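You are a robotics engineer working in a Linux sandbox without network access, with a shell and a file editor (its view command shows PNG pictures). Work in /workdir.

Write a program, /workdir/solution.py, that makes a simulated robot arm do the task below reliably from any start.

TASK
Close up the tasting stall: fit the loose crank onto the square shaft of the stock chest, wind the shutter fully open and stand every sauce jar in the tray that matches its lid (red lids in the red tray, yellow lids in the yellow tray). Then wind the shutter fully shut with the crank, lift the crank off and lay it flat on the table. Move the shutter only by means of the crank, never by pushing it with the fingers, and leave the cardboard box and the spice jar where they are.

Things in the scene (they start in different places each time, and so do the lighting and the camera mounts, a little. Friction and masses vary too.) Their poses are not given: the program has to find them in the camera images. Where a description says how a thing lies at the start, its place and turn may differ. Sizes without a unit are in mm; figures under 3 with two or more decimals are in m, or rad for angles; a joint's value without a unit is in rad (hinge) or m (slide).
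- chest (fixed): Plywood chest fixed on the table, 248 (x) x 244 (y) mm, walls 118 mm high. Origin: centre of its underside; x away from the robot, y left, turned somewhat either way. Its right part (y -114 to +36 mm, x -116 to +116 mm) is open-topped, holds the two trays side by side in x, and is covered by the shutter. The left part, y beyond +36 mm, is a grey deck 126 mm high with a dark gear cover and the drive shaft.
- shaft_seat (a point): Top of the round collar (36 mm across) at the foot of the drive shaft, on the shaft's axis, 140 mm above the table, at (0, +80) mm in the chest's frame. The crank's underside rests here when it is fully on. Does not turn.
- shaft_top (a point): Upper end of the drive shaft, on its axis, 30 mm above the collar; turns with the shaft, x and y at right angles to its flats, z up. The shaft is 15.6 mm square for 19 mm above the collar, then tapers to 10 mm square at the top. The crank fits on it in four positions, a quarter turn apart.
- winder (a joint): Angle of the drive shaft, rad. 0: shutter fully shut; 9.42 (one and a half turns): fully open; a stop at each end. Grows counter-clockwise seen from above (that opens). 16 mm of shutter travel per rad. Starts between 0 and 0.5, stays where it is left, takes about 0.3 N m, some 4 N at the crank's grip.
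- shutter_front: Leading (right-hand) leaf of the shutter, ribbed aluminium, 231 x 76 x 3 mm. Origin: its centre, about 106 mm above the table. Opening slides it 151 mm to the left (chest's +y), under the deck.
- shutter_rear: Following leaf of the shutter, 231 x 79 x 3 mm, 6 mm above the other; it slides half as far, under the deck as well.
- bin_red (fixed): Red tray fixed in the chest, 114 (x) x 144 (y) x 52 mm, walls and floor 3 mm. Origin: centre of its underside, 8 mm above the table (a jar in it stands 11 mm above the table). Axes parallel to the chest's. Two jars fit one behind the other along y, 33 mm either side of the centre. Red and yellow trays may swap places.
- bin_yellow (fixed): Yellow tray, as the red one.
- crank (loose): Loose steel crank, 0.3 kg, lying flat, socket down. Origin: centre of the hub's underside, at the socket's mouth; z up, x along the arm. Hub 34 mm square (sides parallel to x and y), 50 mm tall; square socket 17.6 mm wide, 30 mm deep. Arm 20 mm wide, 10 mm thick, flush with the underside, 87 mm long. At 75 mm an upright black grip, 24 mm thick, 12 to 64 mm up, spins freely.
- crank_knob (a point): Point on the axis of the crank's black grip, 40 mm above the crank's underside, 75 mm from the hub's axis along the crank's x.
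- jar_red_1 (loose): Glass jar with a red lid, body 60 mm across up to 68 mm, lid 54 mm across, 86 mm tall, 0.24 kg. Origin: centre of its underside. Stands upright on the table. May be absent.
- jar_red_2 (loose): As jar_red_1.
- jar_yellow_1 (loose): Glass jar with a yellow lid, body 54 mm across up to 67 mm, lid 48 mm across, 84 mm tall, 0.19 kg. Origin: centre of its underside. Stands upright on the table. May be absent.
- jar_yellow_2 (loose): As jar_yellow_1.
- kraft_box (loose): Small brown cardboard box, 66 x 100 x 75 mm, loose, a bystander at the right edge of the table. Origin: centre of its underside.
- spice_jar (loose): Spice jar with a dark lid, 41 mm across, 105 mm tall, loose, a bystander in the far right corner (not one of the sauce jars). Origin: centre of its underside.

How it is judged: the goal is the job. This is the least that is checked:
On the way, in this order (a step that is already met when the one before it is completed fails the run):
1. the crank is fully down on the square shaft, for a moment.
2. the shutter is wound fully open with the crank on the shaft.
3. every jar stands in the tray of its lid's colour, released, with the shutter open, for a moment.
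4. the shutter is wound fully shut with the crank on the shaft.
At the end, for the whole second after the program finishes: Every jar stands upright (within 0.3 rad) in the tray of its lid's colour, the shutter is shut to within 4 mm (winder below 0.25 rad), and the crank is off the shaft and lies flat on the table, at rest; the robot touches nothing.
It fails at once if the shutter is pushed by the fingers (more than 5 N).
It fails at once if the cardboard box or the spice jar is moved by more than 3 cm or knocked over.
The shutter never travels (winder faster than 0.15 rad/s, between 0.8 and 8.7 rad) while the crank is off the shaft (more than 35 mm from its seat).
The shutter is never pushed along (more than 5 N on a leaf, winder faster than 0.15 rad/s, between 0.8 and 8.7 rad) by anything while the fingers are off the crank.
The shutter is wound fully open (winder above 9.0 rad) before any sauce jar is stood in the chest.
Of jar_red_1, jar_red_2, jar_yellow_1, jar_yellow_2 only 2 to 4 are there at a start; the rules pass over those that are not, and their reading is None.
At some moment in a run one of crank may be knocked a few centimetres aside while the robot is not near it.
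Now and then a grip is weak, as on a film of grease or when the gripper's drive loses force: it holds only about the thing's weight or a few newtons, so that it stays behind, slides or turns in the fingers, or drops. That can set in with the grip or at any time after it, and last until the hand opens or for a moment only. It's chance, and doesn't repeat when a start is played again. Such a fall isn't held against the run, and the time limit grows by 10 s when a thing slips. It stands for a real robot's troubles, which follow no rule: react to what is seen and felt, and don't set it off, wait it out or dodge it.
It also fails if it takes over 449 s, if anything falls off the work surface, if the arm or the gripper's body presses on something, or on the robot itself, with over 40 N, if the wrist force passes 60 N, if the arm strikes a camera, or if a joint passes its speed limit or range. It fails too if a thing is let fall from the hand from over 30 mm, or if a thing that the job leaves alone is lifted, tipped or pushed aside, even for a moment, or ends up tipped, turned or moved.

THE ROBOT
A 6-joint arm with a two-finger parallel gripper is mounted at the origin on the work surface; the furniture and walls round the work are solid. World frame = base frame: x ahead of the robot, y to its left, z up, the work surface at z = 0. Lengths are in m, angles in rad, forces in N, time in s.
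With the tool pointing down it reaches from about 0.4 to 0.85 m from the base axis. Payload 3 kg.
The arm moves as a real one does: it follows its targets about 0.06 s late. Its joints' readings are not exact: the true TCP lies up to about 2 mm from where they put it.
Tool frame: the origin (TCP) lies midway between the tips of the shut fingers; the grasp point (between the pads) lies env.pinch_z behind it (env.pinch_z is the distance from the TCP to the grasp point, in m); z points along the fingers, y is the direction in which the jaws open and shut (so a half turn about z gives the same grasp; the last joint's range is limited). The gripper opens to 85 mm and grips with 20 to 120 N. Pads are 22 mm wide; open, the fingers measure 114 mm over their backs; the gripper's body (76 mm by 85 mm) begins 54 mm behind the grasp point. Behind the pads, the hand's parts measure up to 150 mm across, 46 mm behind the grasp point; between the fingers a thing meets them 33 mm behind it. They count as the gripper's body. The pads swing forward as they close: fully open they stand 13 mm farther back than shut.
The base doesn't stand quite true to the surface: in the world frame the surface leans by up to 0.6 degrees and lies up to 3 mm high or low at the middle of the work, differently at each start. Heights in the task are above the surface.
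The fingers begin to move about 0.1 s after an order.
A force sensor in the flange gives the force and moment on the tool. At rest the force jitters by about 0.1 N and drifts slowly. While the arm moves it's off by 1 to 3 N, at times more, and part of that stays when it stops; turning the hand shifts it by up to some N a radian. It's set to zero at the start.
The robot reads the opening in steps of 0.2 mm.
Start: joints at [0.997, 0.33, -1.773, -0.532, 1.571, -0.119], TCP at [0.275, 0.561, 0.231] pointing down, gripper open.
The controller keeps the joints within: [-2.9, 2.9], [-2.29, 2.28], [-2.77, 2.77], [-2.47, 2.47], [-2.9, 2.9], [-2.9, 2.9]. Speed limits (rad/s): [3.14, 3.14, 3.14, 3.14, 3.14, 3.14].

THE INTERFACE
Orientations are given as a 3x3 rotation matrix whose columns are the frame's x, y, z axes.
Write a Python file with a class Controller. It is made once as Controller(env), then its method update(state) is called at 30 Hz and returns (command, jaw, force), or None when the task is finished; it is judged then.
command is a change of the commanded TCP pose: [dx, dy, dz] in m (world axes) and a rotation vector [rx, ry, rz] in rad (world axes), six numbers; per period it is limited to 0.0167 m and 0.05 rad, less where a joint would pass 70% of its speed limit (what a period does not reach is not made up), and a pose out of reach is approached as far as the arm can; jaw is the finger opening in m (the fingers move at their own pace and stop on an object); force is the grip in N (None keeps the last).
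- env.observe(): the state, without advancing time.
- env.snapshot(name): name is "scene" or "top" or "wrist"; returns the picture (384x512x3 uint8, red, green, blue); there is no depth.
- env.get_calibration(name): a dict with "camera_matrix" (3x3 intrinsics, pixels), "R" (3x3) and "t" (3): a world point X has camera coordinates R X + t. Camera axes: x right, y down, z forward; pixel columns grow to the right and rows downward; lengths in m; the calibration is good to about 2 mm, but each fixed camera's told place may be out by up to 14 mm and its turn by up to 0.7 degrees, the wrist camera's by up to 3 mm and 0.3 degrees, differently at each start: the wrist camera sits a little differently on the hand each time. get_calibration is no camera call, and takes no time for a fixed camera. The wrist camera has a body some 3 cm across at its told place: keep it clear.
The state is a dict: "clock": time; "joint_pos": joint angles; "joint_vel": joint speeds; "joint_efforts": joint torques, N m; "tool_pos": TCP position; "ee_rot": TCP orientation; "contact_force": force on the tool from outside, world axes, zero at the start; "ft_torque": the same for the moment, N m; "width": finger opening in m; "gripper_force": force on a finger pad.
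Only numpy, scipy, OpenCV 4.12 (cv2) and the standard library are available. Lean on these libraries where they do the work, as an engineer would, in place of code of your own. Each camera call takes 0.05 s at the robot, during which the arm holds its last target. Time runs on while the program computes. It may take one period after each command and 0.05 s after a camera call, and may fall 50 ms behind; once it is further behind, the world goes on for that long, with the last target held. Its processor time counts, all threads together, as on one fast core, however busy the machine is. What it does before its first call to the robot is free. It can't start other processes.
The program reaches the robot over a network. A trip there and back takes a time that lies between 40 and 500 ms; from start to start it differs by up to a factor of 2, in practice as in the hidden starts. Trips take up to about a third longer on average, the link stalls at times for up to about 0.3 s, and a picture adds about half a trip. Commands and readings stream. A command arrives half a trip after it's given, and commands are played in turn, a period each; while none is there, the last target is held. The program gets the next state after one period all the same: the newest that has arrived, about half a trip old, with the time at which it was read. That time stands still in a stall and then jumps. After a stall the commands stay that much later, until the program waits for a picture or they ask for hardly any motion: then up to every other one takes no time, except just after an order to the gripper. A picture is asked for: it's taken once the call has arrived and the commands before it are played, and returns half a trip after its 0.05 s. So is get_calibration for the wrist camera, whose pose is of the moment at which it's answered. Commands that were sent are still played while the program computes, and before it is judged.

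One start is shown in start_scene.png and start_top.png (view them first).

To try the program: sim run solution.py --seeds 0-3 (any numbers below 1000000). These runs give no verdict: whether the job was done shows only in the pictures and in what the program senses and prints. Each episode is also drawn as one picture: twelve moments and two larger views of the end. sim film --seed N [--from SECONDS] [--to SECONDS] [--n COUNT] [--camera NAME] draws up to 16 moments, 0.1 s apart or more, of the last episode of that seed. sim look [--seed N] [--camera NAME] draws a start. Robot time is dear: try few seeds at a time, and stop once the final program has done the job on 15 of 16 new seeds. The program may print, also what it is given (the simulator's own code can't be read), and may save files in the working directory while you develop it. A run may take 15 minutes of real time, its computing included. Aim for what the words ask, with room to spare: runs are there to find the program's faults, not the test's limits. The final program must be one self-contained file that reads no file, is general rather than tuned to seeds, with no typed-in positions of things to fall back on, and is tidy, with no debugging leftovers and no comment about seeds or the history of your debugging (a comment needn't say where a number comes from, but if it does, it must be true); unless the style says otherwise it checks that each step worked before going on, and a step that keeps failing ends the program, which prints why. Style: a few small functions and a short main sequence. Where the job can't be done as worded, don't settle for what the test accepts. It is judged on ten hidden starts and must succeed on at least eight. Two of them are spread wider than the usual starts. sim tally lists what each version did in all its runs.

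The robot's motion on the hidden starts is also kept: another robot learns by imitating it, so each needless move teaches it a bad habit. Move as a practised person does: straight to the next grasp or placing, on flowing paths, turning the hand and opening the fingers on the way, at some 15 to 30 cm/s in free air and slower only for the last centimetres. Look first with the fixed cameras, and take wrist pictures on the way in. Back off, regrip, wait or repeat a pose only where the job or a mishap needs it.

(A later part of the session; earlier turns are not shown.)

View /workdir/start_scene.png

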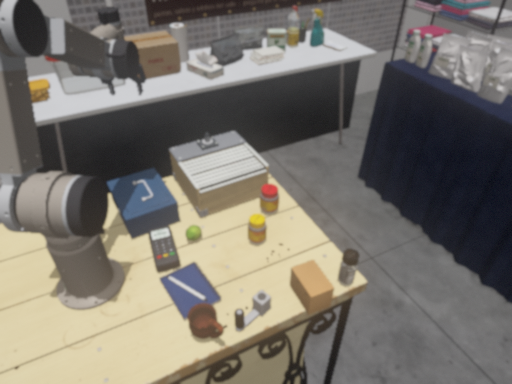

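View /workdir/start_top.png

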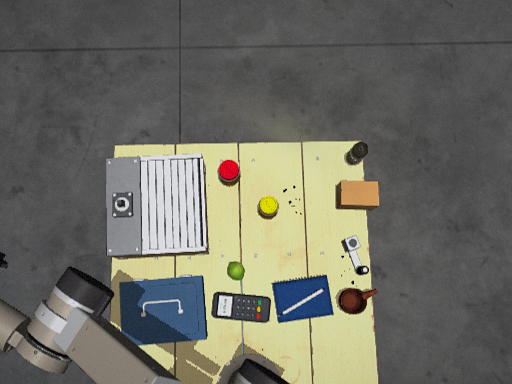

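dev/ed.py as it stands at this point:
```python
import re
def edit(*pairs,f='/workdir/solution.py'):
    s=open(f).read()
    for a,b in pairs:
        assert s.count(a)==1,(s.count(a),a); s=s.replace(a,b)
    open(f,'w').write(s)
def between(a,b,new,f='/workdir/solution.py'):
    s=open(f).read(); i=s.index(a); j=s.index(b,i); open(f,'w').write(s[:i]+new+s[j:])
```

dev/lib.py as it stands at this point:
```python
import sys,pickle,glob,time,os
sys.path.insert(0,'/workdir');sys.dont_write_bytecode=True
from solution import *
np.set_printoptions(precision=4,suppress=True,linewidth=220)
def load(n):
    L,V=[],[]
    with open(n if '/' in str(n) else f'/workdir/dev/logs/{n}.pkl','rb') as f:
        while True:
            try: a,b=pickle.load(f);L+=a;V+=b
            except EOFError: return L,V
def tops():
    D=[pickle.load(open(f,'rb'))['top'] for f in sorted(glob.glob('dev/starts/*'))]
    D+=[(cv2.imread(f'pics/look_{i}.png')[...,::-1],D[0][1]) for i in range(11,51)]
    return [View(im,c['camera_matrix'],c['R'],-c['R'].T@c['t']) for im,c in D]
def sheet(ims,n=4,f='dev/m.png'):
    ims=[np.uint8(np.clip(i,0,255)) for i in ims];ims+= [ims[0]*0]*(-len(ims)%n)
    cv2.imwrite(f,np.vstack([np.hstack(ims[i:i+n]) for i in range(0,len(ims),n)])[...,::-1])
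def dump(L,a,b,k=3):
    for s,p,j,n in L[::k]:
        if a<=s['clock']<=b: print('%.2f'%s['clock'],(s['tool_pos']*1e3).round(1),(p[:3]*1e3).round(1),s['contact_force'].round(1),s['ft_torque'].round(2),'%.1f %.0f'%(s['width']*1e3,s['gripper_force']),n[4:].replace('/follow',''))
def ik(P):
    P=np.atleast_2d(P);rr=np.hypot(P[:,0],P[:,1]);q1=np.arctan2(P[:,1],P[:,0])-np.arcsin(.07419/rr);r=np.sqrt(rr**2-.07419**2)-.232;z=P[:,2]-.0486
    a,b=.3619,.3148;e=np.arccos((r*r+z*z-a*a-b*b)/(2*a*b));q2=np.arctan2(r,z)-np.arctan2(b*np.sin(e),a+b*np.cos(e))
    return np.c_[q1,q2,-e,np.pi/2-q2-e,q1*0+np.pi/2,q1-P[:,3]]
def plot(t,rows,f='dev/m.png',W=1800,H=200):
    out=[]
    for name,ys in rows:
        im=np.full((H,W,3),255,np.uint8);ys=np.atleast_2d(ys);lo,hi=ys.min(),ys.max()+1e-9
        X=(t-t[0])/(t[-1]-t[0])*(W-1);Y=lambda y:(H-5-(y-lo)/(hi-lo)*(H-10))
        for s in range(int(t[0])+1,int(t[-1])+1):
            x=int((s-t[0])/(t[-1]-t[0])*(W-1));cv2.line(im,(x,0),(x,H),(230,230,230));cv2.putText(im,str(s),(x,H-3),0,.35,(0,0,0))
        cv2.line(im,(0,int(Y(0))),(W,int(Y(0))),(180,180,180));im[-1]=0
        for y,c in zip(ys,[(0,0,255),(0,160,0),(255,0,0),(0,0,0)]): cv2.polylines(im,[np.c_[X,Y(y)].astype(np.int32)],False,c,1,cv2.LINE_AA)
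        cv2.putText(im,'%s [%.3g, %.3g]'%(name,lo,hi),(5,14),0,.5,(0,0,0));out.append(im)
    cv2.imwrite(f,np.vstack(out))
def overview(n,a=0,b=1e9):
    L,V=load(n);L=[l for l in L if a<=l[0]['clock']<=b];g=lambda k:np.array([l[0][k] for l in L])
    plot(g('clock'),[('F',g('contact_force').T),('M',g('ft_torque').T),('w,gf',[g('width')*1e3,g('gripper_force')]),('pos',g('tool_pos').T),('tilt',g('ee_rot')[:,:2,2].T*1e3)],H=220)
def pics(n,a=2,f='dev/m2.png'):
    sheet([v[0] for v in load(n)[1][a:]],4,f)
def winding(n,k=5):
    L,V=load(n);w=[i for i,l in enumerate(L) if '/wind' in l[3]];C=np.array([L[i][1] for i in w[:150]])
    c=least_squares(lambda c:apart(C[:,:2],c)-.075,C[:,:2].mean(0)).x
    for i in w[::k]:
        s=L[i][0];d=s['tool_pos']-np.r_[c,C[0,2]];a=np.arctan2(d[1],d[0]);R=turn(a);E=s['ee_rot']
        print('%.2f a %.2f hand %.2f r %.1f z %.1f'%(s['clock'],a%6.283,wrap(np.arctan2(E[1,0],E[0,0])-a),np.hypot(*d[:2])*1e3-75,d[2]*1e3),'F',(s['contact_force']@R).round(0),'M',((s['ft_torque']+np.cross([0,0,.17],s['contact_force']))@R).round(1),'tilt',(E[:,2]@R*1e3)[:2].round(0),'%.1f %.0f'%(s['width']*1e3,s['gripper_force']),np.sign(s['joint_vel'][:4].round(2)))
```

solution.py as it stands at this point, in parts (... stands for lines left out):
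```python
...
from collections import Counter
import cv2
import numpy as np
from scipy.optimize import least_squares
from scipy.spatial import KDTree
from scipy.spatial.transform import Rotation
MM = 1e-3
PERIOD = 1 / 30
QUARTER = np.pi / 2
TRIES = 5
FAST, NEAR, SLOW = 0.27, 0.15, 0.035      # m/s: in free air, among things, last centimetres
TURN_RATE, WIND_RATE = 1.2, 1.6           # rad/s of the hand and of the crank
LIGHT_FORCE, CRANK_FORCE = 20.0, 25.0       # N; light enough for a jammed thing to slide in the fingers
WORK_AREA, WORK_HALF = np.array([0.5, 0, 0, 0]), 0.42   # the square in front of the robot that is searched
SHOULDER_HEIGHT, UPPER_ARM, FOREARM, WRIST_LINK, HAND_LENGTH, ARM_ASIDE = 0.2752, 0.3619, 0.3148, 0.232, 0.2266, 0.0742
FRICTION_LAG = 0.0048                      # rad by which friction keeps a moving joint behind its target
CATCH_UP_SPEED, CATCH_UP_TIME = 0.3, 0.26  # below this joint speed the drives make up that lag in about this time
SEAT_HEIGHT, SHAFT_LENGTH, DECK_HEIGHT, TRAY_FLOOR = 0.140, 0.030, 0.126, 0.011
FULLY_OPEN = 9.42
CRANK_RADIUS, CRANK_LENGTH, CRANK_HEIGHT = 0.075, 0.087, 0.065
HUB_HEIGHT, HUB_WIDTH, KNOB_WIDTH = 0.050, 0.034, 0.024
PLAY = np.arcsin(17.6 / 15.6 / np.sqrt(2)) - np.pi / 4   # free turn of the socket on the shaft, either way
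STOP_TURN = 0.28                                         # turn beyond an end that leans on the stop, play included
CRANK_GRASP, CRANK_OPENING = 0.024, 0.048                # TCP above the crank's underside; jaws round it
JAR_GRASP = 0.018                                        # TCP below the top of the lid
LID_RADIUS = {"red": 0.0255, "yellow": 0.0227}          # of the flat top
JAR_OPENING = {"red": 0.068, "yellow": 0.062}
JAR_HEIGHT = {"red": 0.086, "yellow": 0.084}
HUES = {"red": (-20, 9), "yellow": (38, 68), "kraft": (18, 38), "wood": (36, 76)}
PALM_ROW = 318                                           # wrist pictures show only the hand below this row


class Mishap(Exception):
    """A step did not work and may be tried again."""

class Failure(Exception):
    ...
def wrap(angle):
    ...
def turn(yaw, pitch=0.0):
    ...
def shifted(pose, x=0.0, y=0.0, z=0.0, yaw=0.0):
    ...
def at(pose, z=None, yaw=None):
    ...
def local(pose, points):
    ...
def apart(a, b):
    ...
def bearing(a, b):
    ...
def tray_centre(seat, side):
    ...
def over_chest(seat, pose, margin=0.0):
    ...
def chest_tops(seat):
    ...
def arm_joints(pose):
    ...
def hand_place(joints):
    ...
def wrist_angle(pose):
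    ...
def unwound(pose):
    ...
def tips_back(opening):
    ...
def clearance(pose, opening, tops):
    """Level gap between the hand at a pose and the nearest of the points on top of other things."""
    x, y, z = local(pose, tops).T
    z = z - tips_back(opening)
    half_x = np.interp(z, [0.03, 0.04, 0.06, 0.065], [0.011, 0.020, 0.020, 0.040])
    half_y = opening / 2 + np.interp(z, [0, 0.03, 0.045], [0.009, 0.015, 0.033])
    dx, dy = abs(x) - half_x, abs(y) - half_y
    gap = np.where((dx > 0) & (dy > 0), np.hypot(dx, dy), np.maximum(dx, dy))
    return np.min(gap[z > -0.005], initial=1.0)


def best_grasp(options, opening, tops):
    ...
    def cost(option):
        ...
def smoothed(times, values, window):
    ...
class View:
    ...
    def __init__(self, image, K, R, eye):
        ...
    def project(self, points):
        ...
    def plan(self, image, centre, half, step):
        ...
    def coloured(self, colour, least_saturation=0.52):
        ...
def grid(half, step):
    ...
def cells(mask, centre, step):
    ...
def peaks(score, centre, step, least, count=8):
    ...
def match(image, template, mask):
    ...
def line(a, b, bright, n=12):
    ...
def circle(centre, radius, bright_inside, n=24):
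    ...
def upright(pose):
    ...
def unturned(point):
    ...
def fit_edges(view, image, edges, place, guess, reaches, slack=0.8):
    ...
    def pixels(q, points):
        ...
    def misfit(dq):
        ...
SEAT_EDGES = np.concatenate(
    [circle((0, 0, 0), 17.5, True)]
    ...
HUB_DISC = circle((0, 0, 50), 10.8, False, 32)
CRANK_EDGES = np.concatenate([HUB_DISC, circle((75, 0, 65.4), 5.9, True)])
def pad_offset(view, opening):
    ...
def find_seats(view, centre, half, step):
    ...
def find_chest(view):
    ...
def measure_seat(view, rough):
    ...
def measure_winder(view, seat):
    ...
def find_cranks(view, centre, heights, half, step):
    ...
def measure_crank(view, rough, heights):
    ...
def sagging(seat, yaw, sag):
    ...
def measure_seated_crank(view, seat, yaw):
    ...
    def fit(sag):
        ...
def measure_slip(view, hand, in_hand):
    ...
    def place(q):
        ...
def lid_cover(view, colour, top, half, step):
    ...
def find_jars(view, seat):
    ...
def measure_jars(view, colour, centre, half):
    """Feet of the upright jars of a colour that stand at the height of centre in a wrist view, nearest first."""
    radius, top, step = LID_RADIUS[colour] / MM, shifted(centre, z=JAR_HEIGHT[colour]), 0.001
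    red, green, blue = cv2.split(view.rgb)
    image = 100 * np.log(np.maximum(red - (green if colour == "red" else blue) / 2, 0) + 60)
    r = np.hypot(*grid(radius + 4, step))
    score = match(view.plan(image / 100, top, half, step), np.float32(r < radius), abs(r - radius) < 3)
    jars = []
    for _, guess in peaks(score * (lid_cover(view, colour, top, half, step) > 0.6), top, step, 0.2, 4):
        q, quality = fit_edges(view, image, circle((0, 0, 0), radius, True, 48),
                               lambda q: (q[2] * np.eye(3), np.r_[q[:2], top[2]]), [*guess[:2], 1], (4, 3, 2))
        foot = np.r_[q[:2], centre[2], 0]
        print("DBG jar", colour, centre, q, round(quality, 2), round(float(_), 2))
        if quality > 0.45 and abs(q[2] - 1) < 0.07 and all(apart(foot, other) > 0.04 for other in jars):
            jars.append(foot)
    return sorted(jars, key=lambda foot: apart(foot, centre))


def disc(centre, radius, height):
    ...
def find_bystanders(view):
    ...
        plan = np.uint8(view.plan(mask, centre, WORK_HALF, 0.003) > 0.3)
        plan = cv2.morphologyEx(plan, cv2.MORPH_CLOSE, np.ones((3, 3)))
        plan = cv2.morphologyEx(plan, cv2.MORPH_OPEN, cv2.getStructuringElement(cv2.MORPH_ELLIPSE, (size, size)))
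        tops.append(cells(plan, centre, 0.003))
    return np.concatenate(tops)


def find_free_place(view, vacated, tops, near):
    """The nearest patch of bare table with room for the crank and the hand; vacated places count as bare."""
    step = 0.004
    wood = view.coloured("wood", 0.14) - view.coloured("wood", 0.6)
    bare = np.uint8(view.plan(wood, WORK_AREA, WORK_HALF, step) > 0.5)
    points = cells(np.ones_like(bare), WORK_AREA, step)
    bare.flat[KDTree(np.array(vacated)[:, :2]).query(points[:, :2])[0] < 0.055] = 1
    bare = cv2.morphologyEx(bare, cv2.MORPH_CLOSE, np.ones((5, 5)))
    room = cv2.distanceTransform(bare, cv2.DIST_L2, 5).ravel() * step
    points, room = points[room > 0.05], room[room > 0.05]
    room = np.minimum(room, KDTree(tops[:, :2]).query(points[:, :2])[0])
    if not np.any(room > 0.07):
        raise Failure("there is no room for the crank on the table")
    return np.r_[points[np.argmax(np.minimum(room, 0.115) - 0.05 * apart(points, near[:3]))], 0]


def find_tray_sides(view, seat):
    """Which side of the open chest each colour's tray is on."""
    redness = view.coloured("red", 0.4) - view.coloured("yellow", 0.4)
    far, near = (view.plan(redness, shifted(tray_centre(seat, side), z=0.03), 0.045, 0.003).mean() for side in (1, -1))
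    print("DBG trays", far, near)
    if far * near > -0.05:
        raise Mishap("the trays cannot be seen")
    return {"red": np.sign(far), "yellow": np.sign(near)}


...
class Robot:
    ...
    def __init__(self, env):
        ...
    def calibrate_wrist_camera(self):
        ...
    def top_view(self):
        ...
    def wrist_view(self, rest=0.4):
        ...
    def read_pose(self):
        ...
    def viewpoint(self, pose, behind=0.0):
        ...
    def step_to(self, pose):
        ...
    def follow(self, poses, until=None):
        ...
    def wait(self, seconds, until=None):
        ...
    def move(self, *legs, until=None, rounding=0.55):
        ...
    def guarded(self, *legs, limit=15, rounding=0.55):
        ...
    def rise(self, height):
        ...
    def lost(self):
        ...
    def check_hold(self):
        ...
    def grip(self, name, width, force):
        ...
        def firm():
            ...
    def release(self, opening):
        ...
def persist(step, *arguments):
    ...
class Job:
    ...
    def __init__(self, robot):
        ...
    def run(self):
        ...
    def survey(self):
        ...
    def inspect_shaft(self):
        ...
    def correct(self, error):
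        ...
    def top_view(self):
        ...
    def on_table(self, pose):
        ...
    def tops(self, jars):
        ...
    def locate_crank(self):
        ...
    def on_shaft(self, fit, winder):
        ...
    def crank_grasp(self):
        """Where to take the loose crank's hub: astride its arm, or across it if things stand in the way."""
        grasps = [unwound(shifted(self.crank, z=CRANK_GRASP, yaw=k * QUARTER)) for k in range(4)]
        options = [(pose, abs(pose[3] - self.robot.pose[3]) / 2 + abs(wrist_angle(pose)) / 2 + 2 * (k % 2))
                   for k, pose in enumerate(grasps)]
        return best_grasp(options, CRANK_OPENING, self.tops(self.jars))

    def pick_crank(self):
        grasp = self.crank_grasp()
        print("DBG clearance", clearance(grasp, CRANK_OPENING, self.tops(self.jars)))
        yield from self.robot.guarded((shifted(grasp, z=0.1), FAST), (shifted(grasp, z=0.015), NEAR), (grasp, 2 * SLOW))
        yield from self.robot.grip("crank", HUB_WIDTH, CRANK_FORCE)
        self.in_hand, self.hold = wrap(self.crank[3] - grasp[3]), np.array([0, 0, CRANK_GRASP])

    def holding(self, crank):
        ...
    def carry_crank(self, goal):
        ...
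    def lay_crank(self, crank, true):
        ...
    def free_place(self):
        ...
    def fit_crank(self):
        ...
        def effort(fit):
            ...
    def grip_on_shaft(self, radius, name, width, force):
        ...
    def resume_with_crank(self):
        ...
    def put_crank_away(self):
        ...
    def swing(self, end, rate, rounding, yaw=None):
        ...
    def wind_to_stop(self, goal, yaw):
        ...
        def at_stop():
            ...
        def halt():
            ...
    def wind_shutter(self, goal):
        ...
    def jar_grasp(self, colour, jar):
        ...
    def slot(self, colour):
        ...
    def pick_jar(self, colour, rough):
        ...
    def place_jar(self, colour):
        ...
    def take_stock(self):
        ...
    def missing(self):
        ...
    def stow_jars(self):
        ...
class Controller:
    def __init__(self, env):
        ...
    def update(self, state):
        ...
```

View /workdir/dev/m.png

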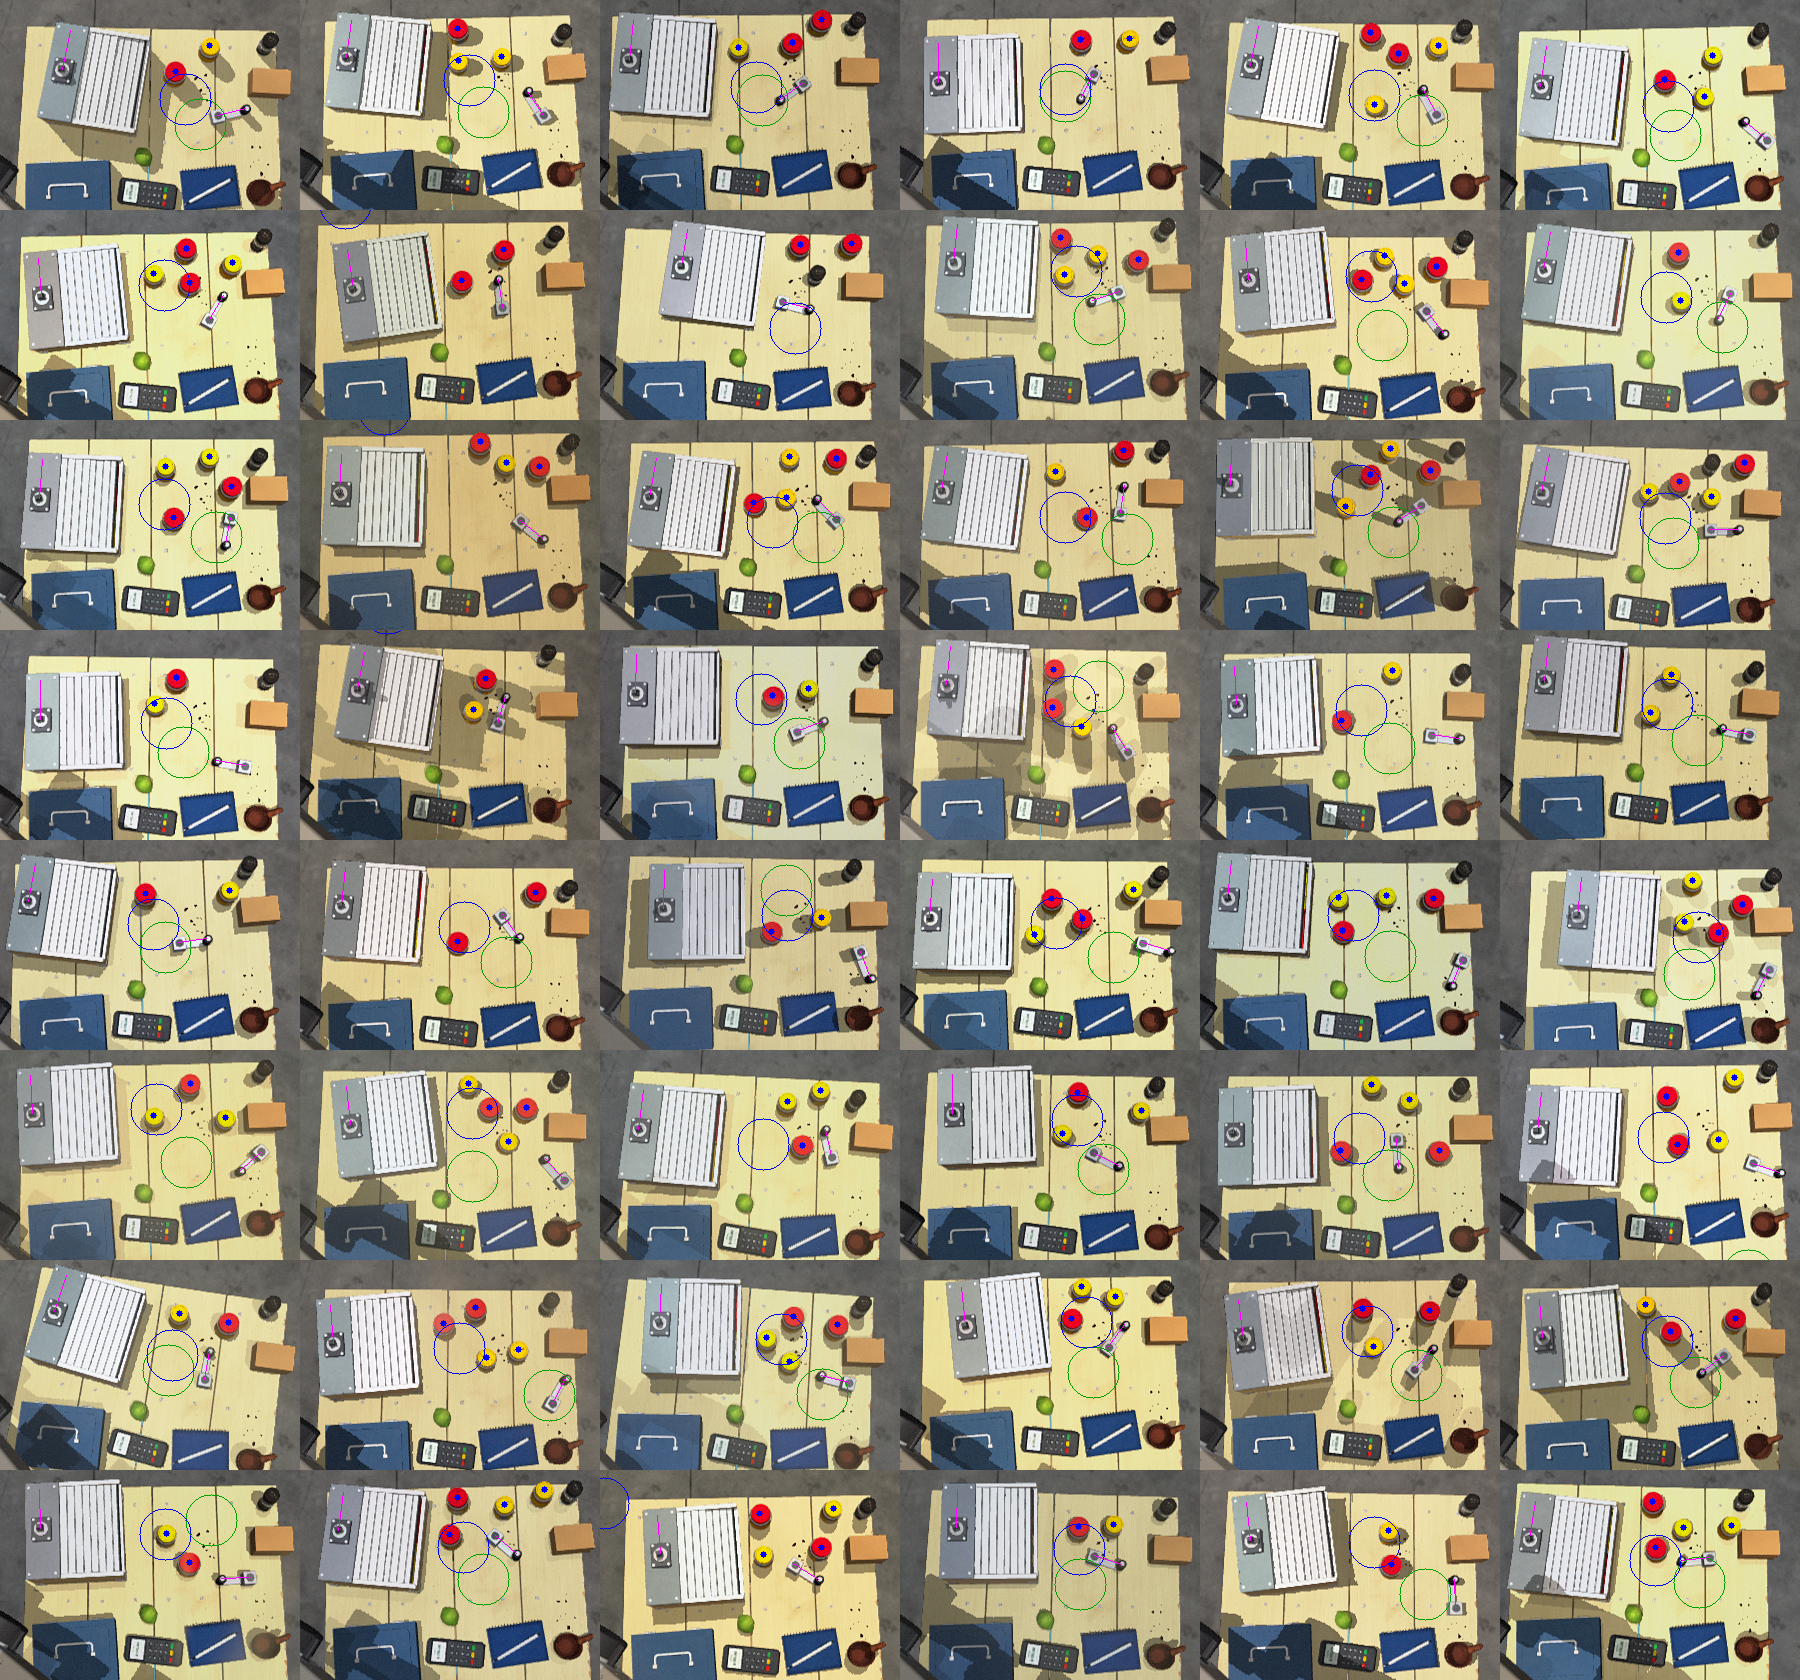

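```bash
cd /workdir; cat > dev/e5.py <<'E'
from ed import *
between('def find_free_place','def find_tray_sides','''def find_free_place(view, vacated, tops, near):
    """The nearest patch of bare table with room for the crank and the hand, among places that things have left."""
    step = 0.004
    plan = view.plan(view.rgb, WORK_AREA, WORK_HALF, step)
    points = cells(np.ones(plan.shape[:2]), WORK_AREA, step)
    away = KDTree(np.array(vacated)[:, :2]).query(points[:, :2])[0].reshape(plan.shape[:2])
    hue, saturation, _ = cv2.split(cv2.cvtColor(plan, cv2.COLOR_RGB2HSV))
    table = (away > 0.05) & (away < 0.08)
    wood = (abs(hue - np.median(hue[table])) < 14) & (abs(saturation / np.median(saturation[table]) - 1.15) < 0.5)
    bare = cv2.morphologyEx(np.uint8(wood), cv2.MORPH_OPEN, np.ones((3, 3))) | (away < 0.052)
    room = cv2.distanceTransform(cv2.morphologyEx(bare, cv2.MORPH_CLOSE, np.ones((7, 7))), cv2.DIST_L2, 5).ravel() * step
    usable = (away.ravel() < 0.13) & (np.hypot(*points[:, :2].T) > 0.425)
    points = points[usable]
    room = np.minimum(room[usable], KDTree(tops[:, :2]).query(points[:, :2])[0])
    if not np.any(room > 0.06):
        raise Failure("there is no room for the crank on the table")
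    return np.r_[points[np.argmax(np.minimum(room, 0.115) - 0.03 * apart(points, near[:3]))], 0]


''')
edit((', "wood": (36, 76)',''),("[0.03, 0.04, 0.06, 0.065]","[0.03, 0.04, 0.067, 0.07]"),
("""astride its arm, or across it if things stand in the way.\"\"\"
        grasps = [unwound(shifted(self.crank, z=CRANK_GRASP, yaw=k * QUARTER)) for k in range(4)]
        options = [(pose, abs(pose[3] - self.robot.pose[3]) / 2 + abs(wrist_angle(pose)) / 2 + 2 * (k % 2))
                   for k, pose in enumerate(grasps)]
""","""astride its arm, or higher up or crosswise if things stand in the way.\"\"\"
        options = []
        for quarters in range(4):
            pose = unwound(shifted(self.crank, z=CRANK_GRASP, yaw=quarters * QUARTER))
            effort = (abs(pose[3] - self.robot.pose[3]) + abs(wrist_angle(pose))) / 2 + 1.5 * (quarters % 2)
            options += [(pose, effort), (shifted(pose, z=0.012), effort + 1)]
"""),
("np.array([0, 0, CRANK_GRASP])","-local(grasp, self.crank)"),("quality > 0.45 and","quality > 0.38 and"))
E
cd dev; python3 e5.py; cd ..; dev/x "
o=[]
class R: pose=np.array([.45,.27,.2,.5])
for n,v in enumerate(tops()):
    s=find_chest(v);J=find_jars(v,s);c=find_cranks(v,WORK_AREA,[0],WORK_HALF,.002)[0]
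    job=Job(R);job.seat,job.jars,job.crank,job.bystanders=s,J,c,find_bystanders(v);g=job.crank_grasp()
    cl=[clearance(g,CRANK_OPENING,job.tops(J))]
    job.jars=sorted(J,key=lambda j:apart(j[1],s))
    while job.jars: cl.append(clearance(job.jar_grasp(*job.jars[0]),JAR_OPENING[job.jars[0][0]],job.tops(job.jars[1:])));job.jars.pop(0)
    F=[]
    for sc,p in find_seats(v, at(WORK_AREA, z=SEAT_HEIGHT), WORK_HALF, 0.002):
        dy,dx=np.gradient(cv2.GaussianBlur(v.plan(v.log, shifted(p, y=-0.115, z=-0.03), 0.05, 0.001), None, 1.5));F.append((sc*abs(np.mean((dx+1j*dy)**2/(dx**2+dy**2+1e-4))),apart(p,s)))
    print(n,np.array(sorted(F)[:-3:-1]).ravel().round(2),round(wrap(g[3]-c[3]),1),g[2],(np.array(cl)*1e3).round())
    f=find_free_place(v,[c,shifted(c,.075)]+[j for _,j in J],job.tops([]),s)
    m=v.rgb.copy();P=lambda p:tuple(v.project(p[None,:3])[0].astype(int))
    try: cv2.circle(m,P(find_free_place(v,[c,shifted(c,.075)],job.tops(J),s)),26,(0,160,0))
    except Failure: print('NOROOM')
    cv2.circle(m,P(f),26,(0,0,255));o.append(m[115:325,95:395])
sheet(o[4:],6);os.rename('dev/m.png','dev/m2.png');overview(791821)" | grep -v DBG
```

View /workdir/dev/m2.png

View /workdir/dev/m.png

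```text
0 [0.24 0.   0.11 0.14] 0.0 0.024 [22. 44. 62. 18.]
1 [0.2  0.   0.1  0.12] 0.0 0.024 [32. 14. 41. 45. 46.]
2 [0.25 0.   0.16 0.1 ] 0.0 0.024 [ 24.  39. 102.  28.  40.]
3 [0.24 0.   0.16 0.09] 0.0 0.024 [22. 85. 44.]
4 [0.26 0.   0.1  0.14] 0.0 0.024 [ 69.  49. 101.]
5 [0.17 0.   0.08 0.13] -0.0 0.023999999999999997 [37. 18. 49. 99.]
6 [0.23 0.   0.18 0.09] 3.1 0.023999999999999997 [15. 40. 37. 44.]
7 [0.24 0.   0.09 0.12] -3.1 0.024 [12. 88. 39.]
8 [0.25 0.   0.1  0.17] -0.0 0.023999999999999997 [19. 40. 75. 59. 22.]
9 [0.26 0.   0.09 0.13] 0.0 0.024 [62. 64. 38. 69.]
10 [0.22 0.   0.07 0.15] 0.0 0.024 [19. 51. 20. 78. 17.]
11 [0.24 0.   0.04 0.41] 0.0 0.024 [40. 45. 80.]
12 [0.29 0.   0.07 0.13] -3.1 0.036000000000000004 [18. 30. 36.]
13 [0.26 0.   0.12 0.16] -3.1 0.024 [24. 27. 45. 69. 15.]
14 [0.24 0.   0.1  0.12] -3.1 0.036000000000000004 [ 3. 30. 21. 49. 18.]
15 [0.24 0.   0.1  0.13] -1.6 0.024 [ 17.  55. 133.]
16 [0.25 0.   0.1  0.11] -3.1 0.024 [ 24.  66. 116.  32.  27.]
17 [0.26 0.   0.11 0.12] -3.1 0.024 [26. 32. 49. 15.]
18 [0.25 0.   0.08 0.15] -1.6 0.024 [25. 37. 39. 84. 42.]
19 [0.28 0.   0.1  0.13] 1.6 0.024 [ 25.  54. 132.  53.]
20 [0.24 0.   0.09 0.12] -3.1 0.024 [17. 40. 22. 66. 16.]
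21 [0.24 0.   0.1  0.13] 1.6 0.024 [28. 36. 40. 16. 25.]
22 [0.27 0.   0.18 0.09] 0.0 0.024 [ 44.  26. 126.]
23 [0.26 0.   0.07 0.16] 1.6 0.024 [25. 17. 95.]
24 [0.24 0.   0.08 0.13] 0.0 0.024 [22. 55. 99.]
25 [0.24 0.   0.1  0.15] 0.0 0.023999999999999997 [ 29.  30.  45. 127.]
26 [0.22 0.   0.07 0.16] 1.6 0.023999999999999997 [ 24.  38. 127.]
27 [0.26 0.   0.15 0.11] -1.6 0.024 [20. 45. 98.]
28 [0.24 0.   0.1  0.13] 0.0 0.023999999999999997 [68. 64.  5.]
29 [0.25 0.   0.16 0.09] -3.1 0.023999999999999997 [16. 77. 28.]
30 [0.28 0.   0.17 0.09] -3.1 0.024 [21. 49. 51.]
31 [0.24 0.   0.1  0.12] 1.6 0.024 [20. 33. 44. 99. 15.]
32 [0.24 0.   0.09 0.13] 3.1 0.024 [30. 15. 70. 85. 15.]
33 [0.24 0.   0.09 0.14] -3.1 0.024 [43. 41. 64. 30. 15.]
34 [0.25 0.   0.1  0.12] -1.6 0.036000000000000004 [12. 71. 64. 35.]
35 [0.21 0.   0.18 0.09] -0.0 0.024 [49. 17. 27. 36. 27.]
36 [0.24 0.   0.09 0.17] -1.6 0.024 [25. 46. 81. 51.]
37 [0.23 0.   0.13 0.12] -3.1 0.024 [48. 47. 99.  9.]
38 [0.25 0.   0.15 0.11] -3.1 0.024 [24. 44. 58. 84. 21.]
39 [0.25 0.   0.17 0.06] -3.1 0.024 [23. 57. 67. 73. 44.]
40 [0.26 0.   0.12 0.13] 0.0 0.024 [68. 80. 55.]
41 [0.26 0.   0.15 0.1 ] 0.0 0.024 [77. 50. 60. 47. 58.]
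42 [0.23 0.   0.14 0.12] -1.6 0.024 [22. 25. 49. 77. 13.]
43 [0.24 0.   0.15 0.09] 0.0 0.024 [37. 18. 45. 68.]
44 [0.22 0.   0.1  0.12] 0.0 0.024 [ 35.  31. 100.  34.]
45 [0.18 0.   0.1  0.12] -3.1 0.024 [ 24.  30. 102.  17.]
46 [0.22 0.   0.1  0.12] -1.6 0.024 [ 36.  31. 153.]
47 [0.24 0.   0.12 0.13] 1.6 0.024 [24. 28. 65. 63. 28.]
48 [0.22 0.   0.08 0.14] 1.6 0.024 [-0. 38. 38. 37. 38.]
49 [0.25 0.   0.19 0.09] 1.6 0.023999999999999994 [11. 54. 89.]
50 [0.2  0.   0.15 0.09] 0.0 0.024 [ 95.  20. 125.]
51 [0.2  0.   0.05 0.46] -3.1 0.024 [19. 29. 49. 87. 13.]
```

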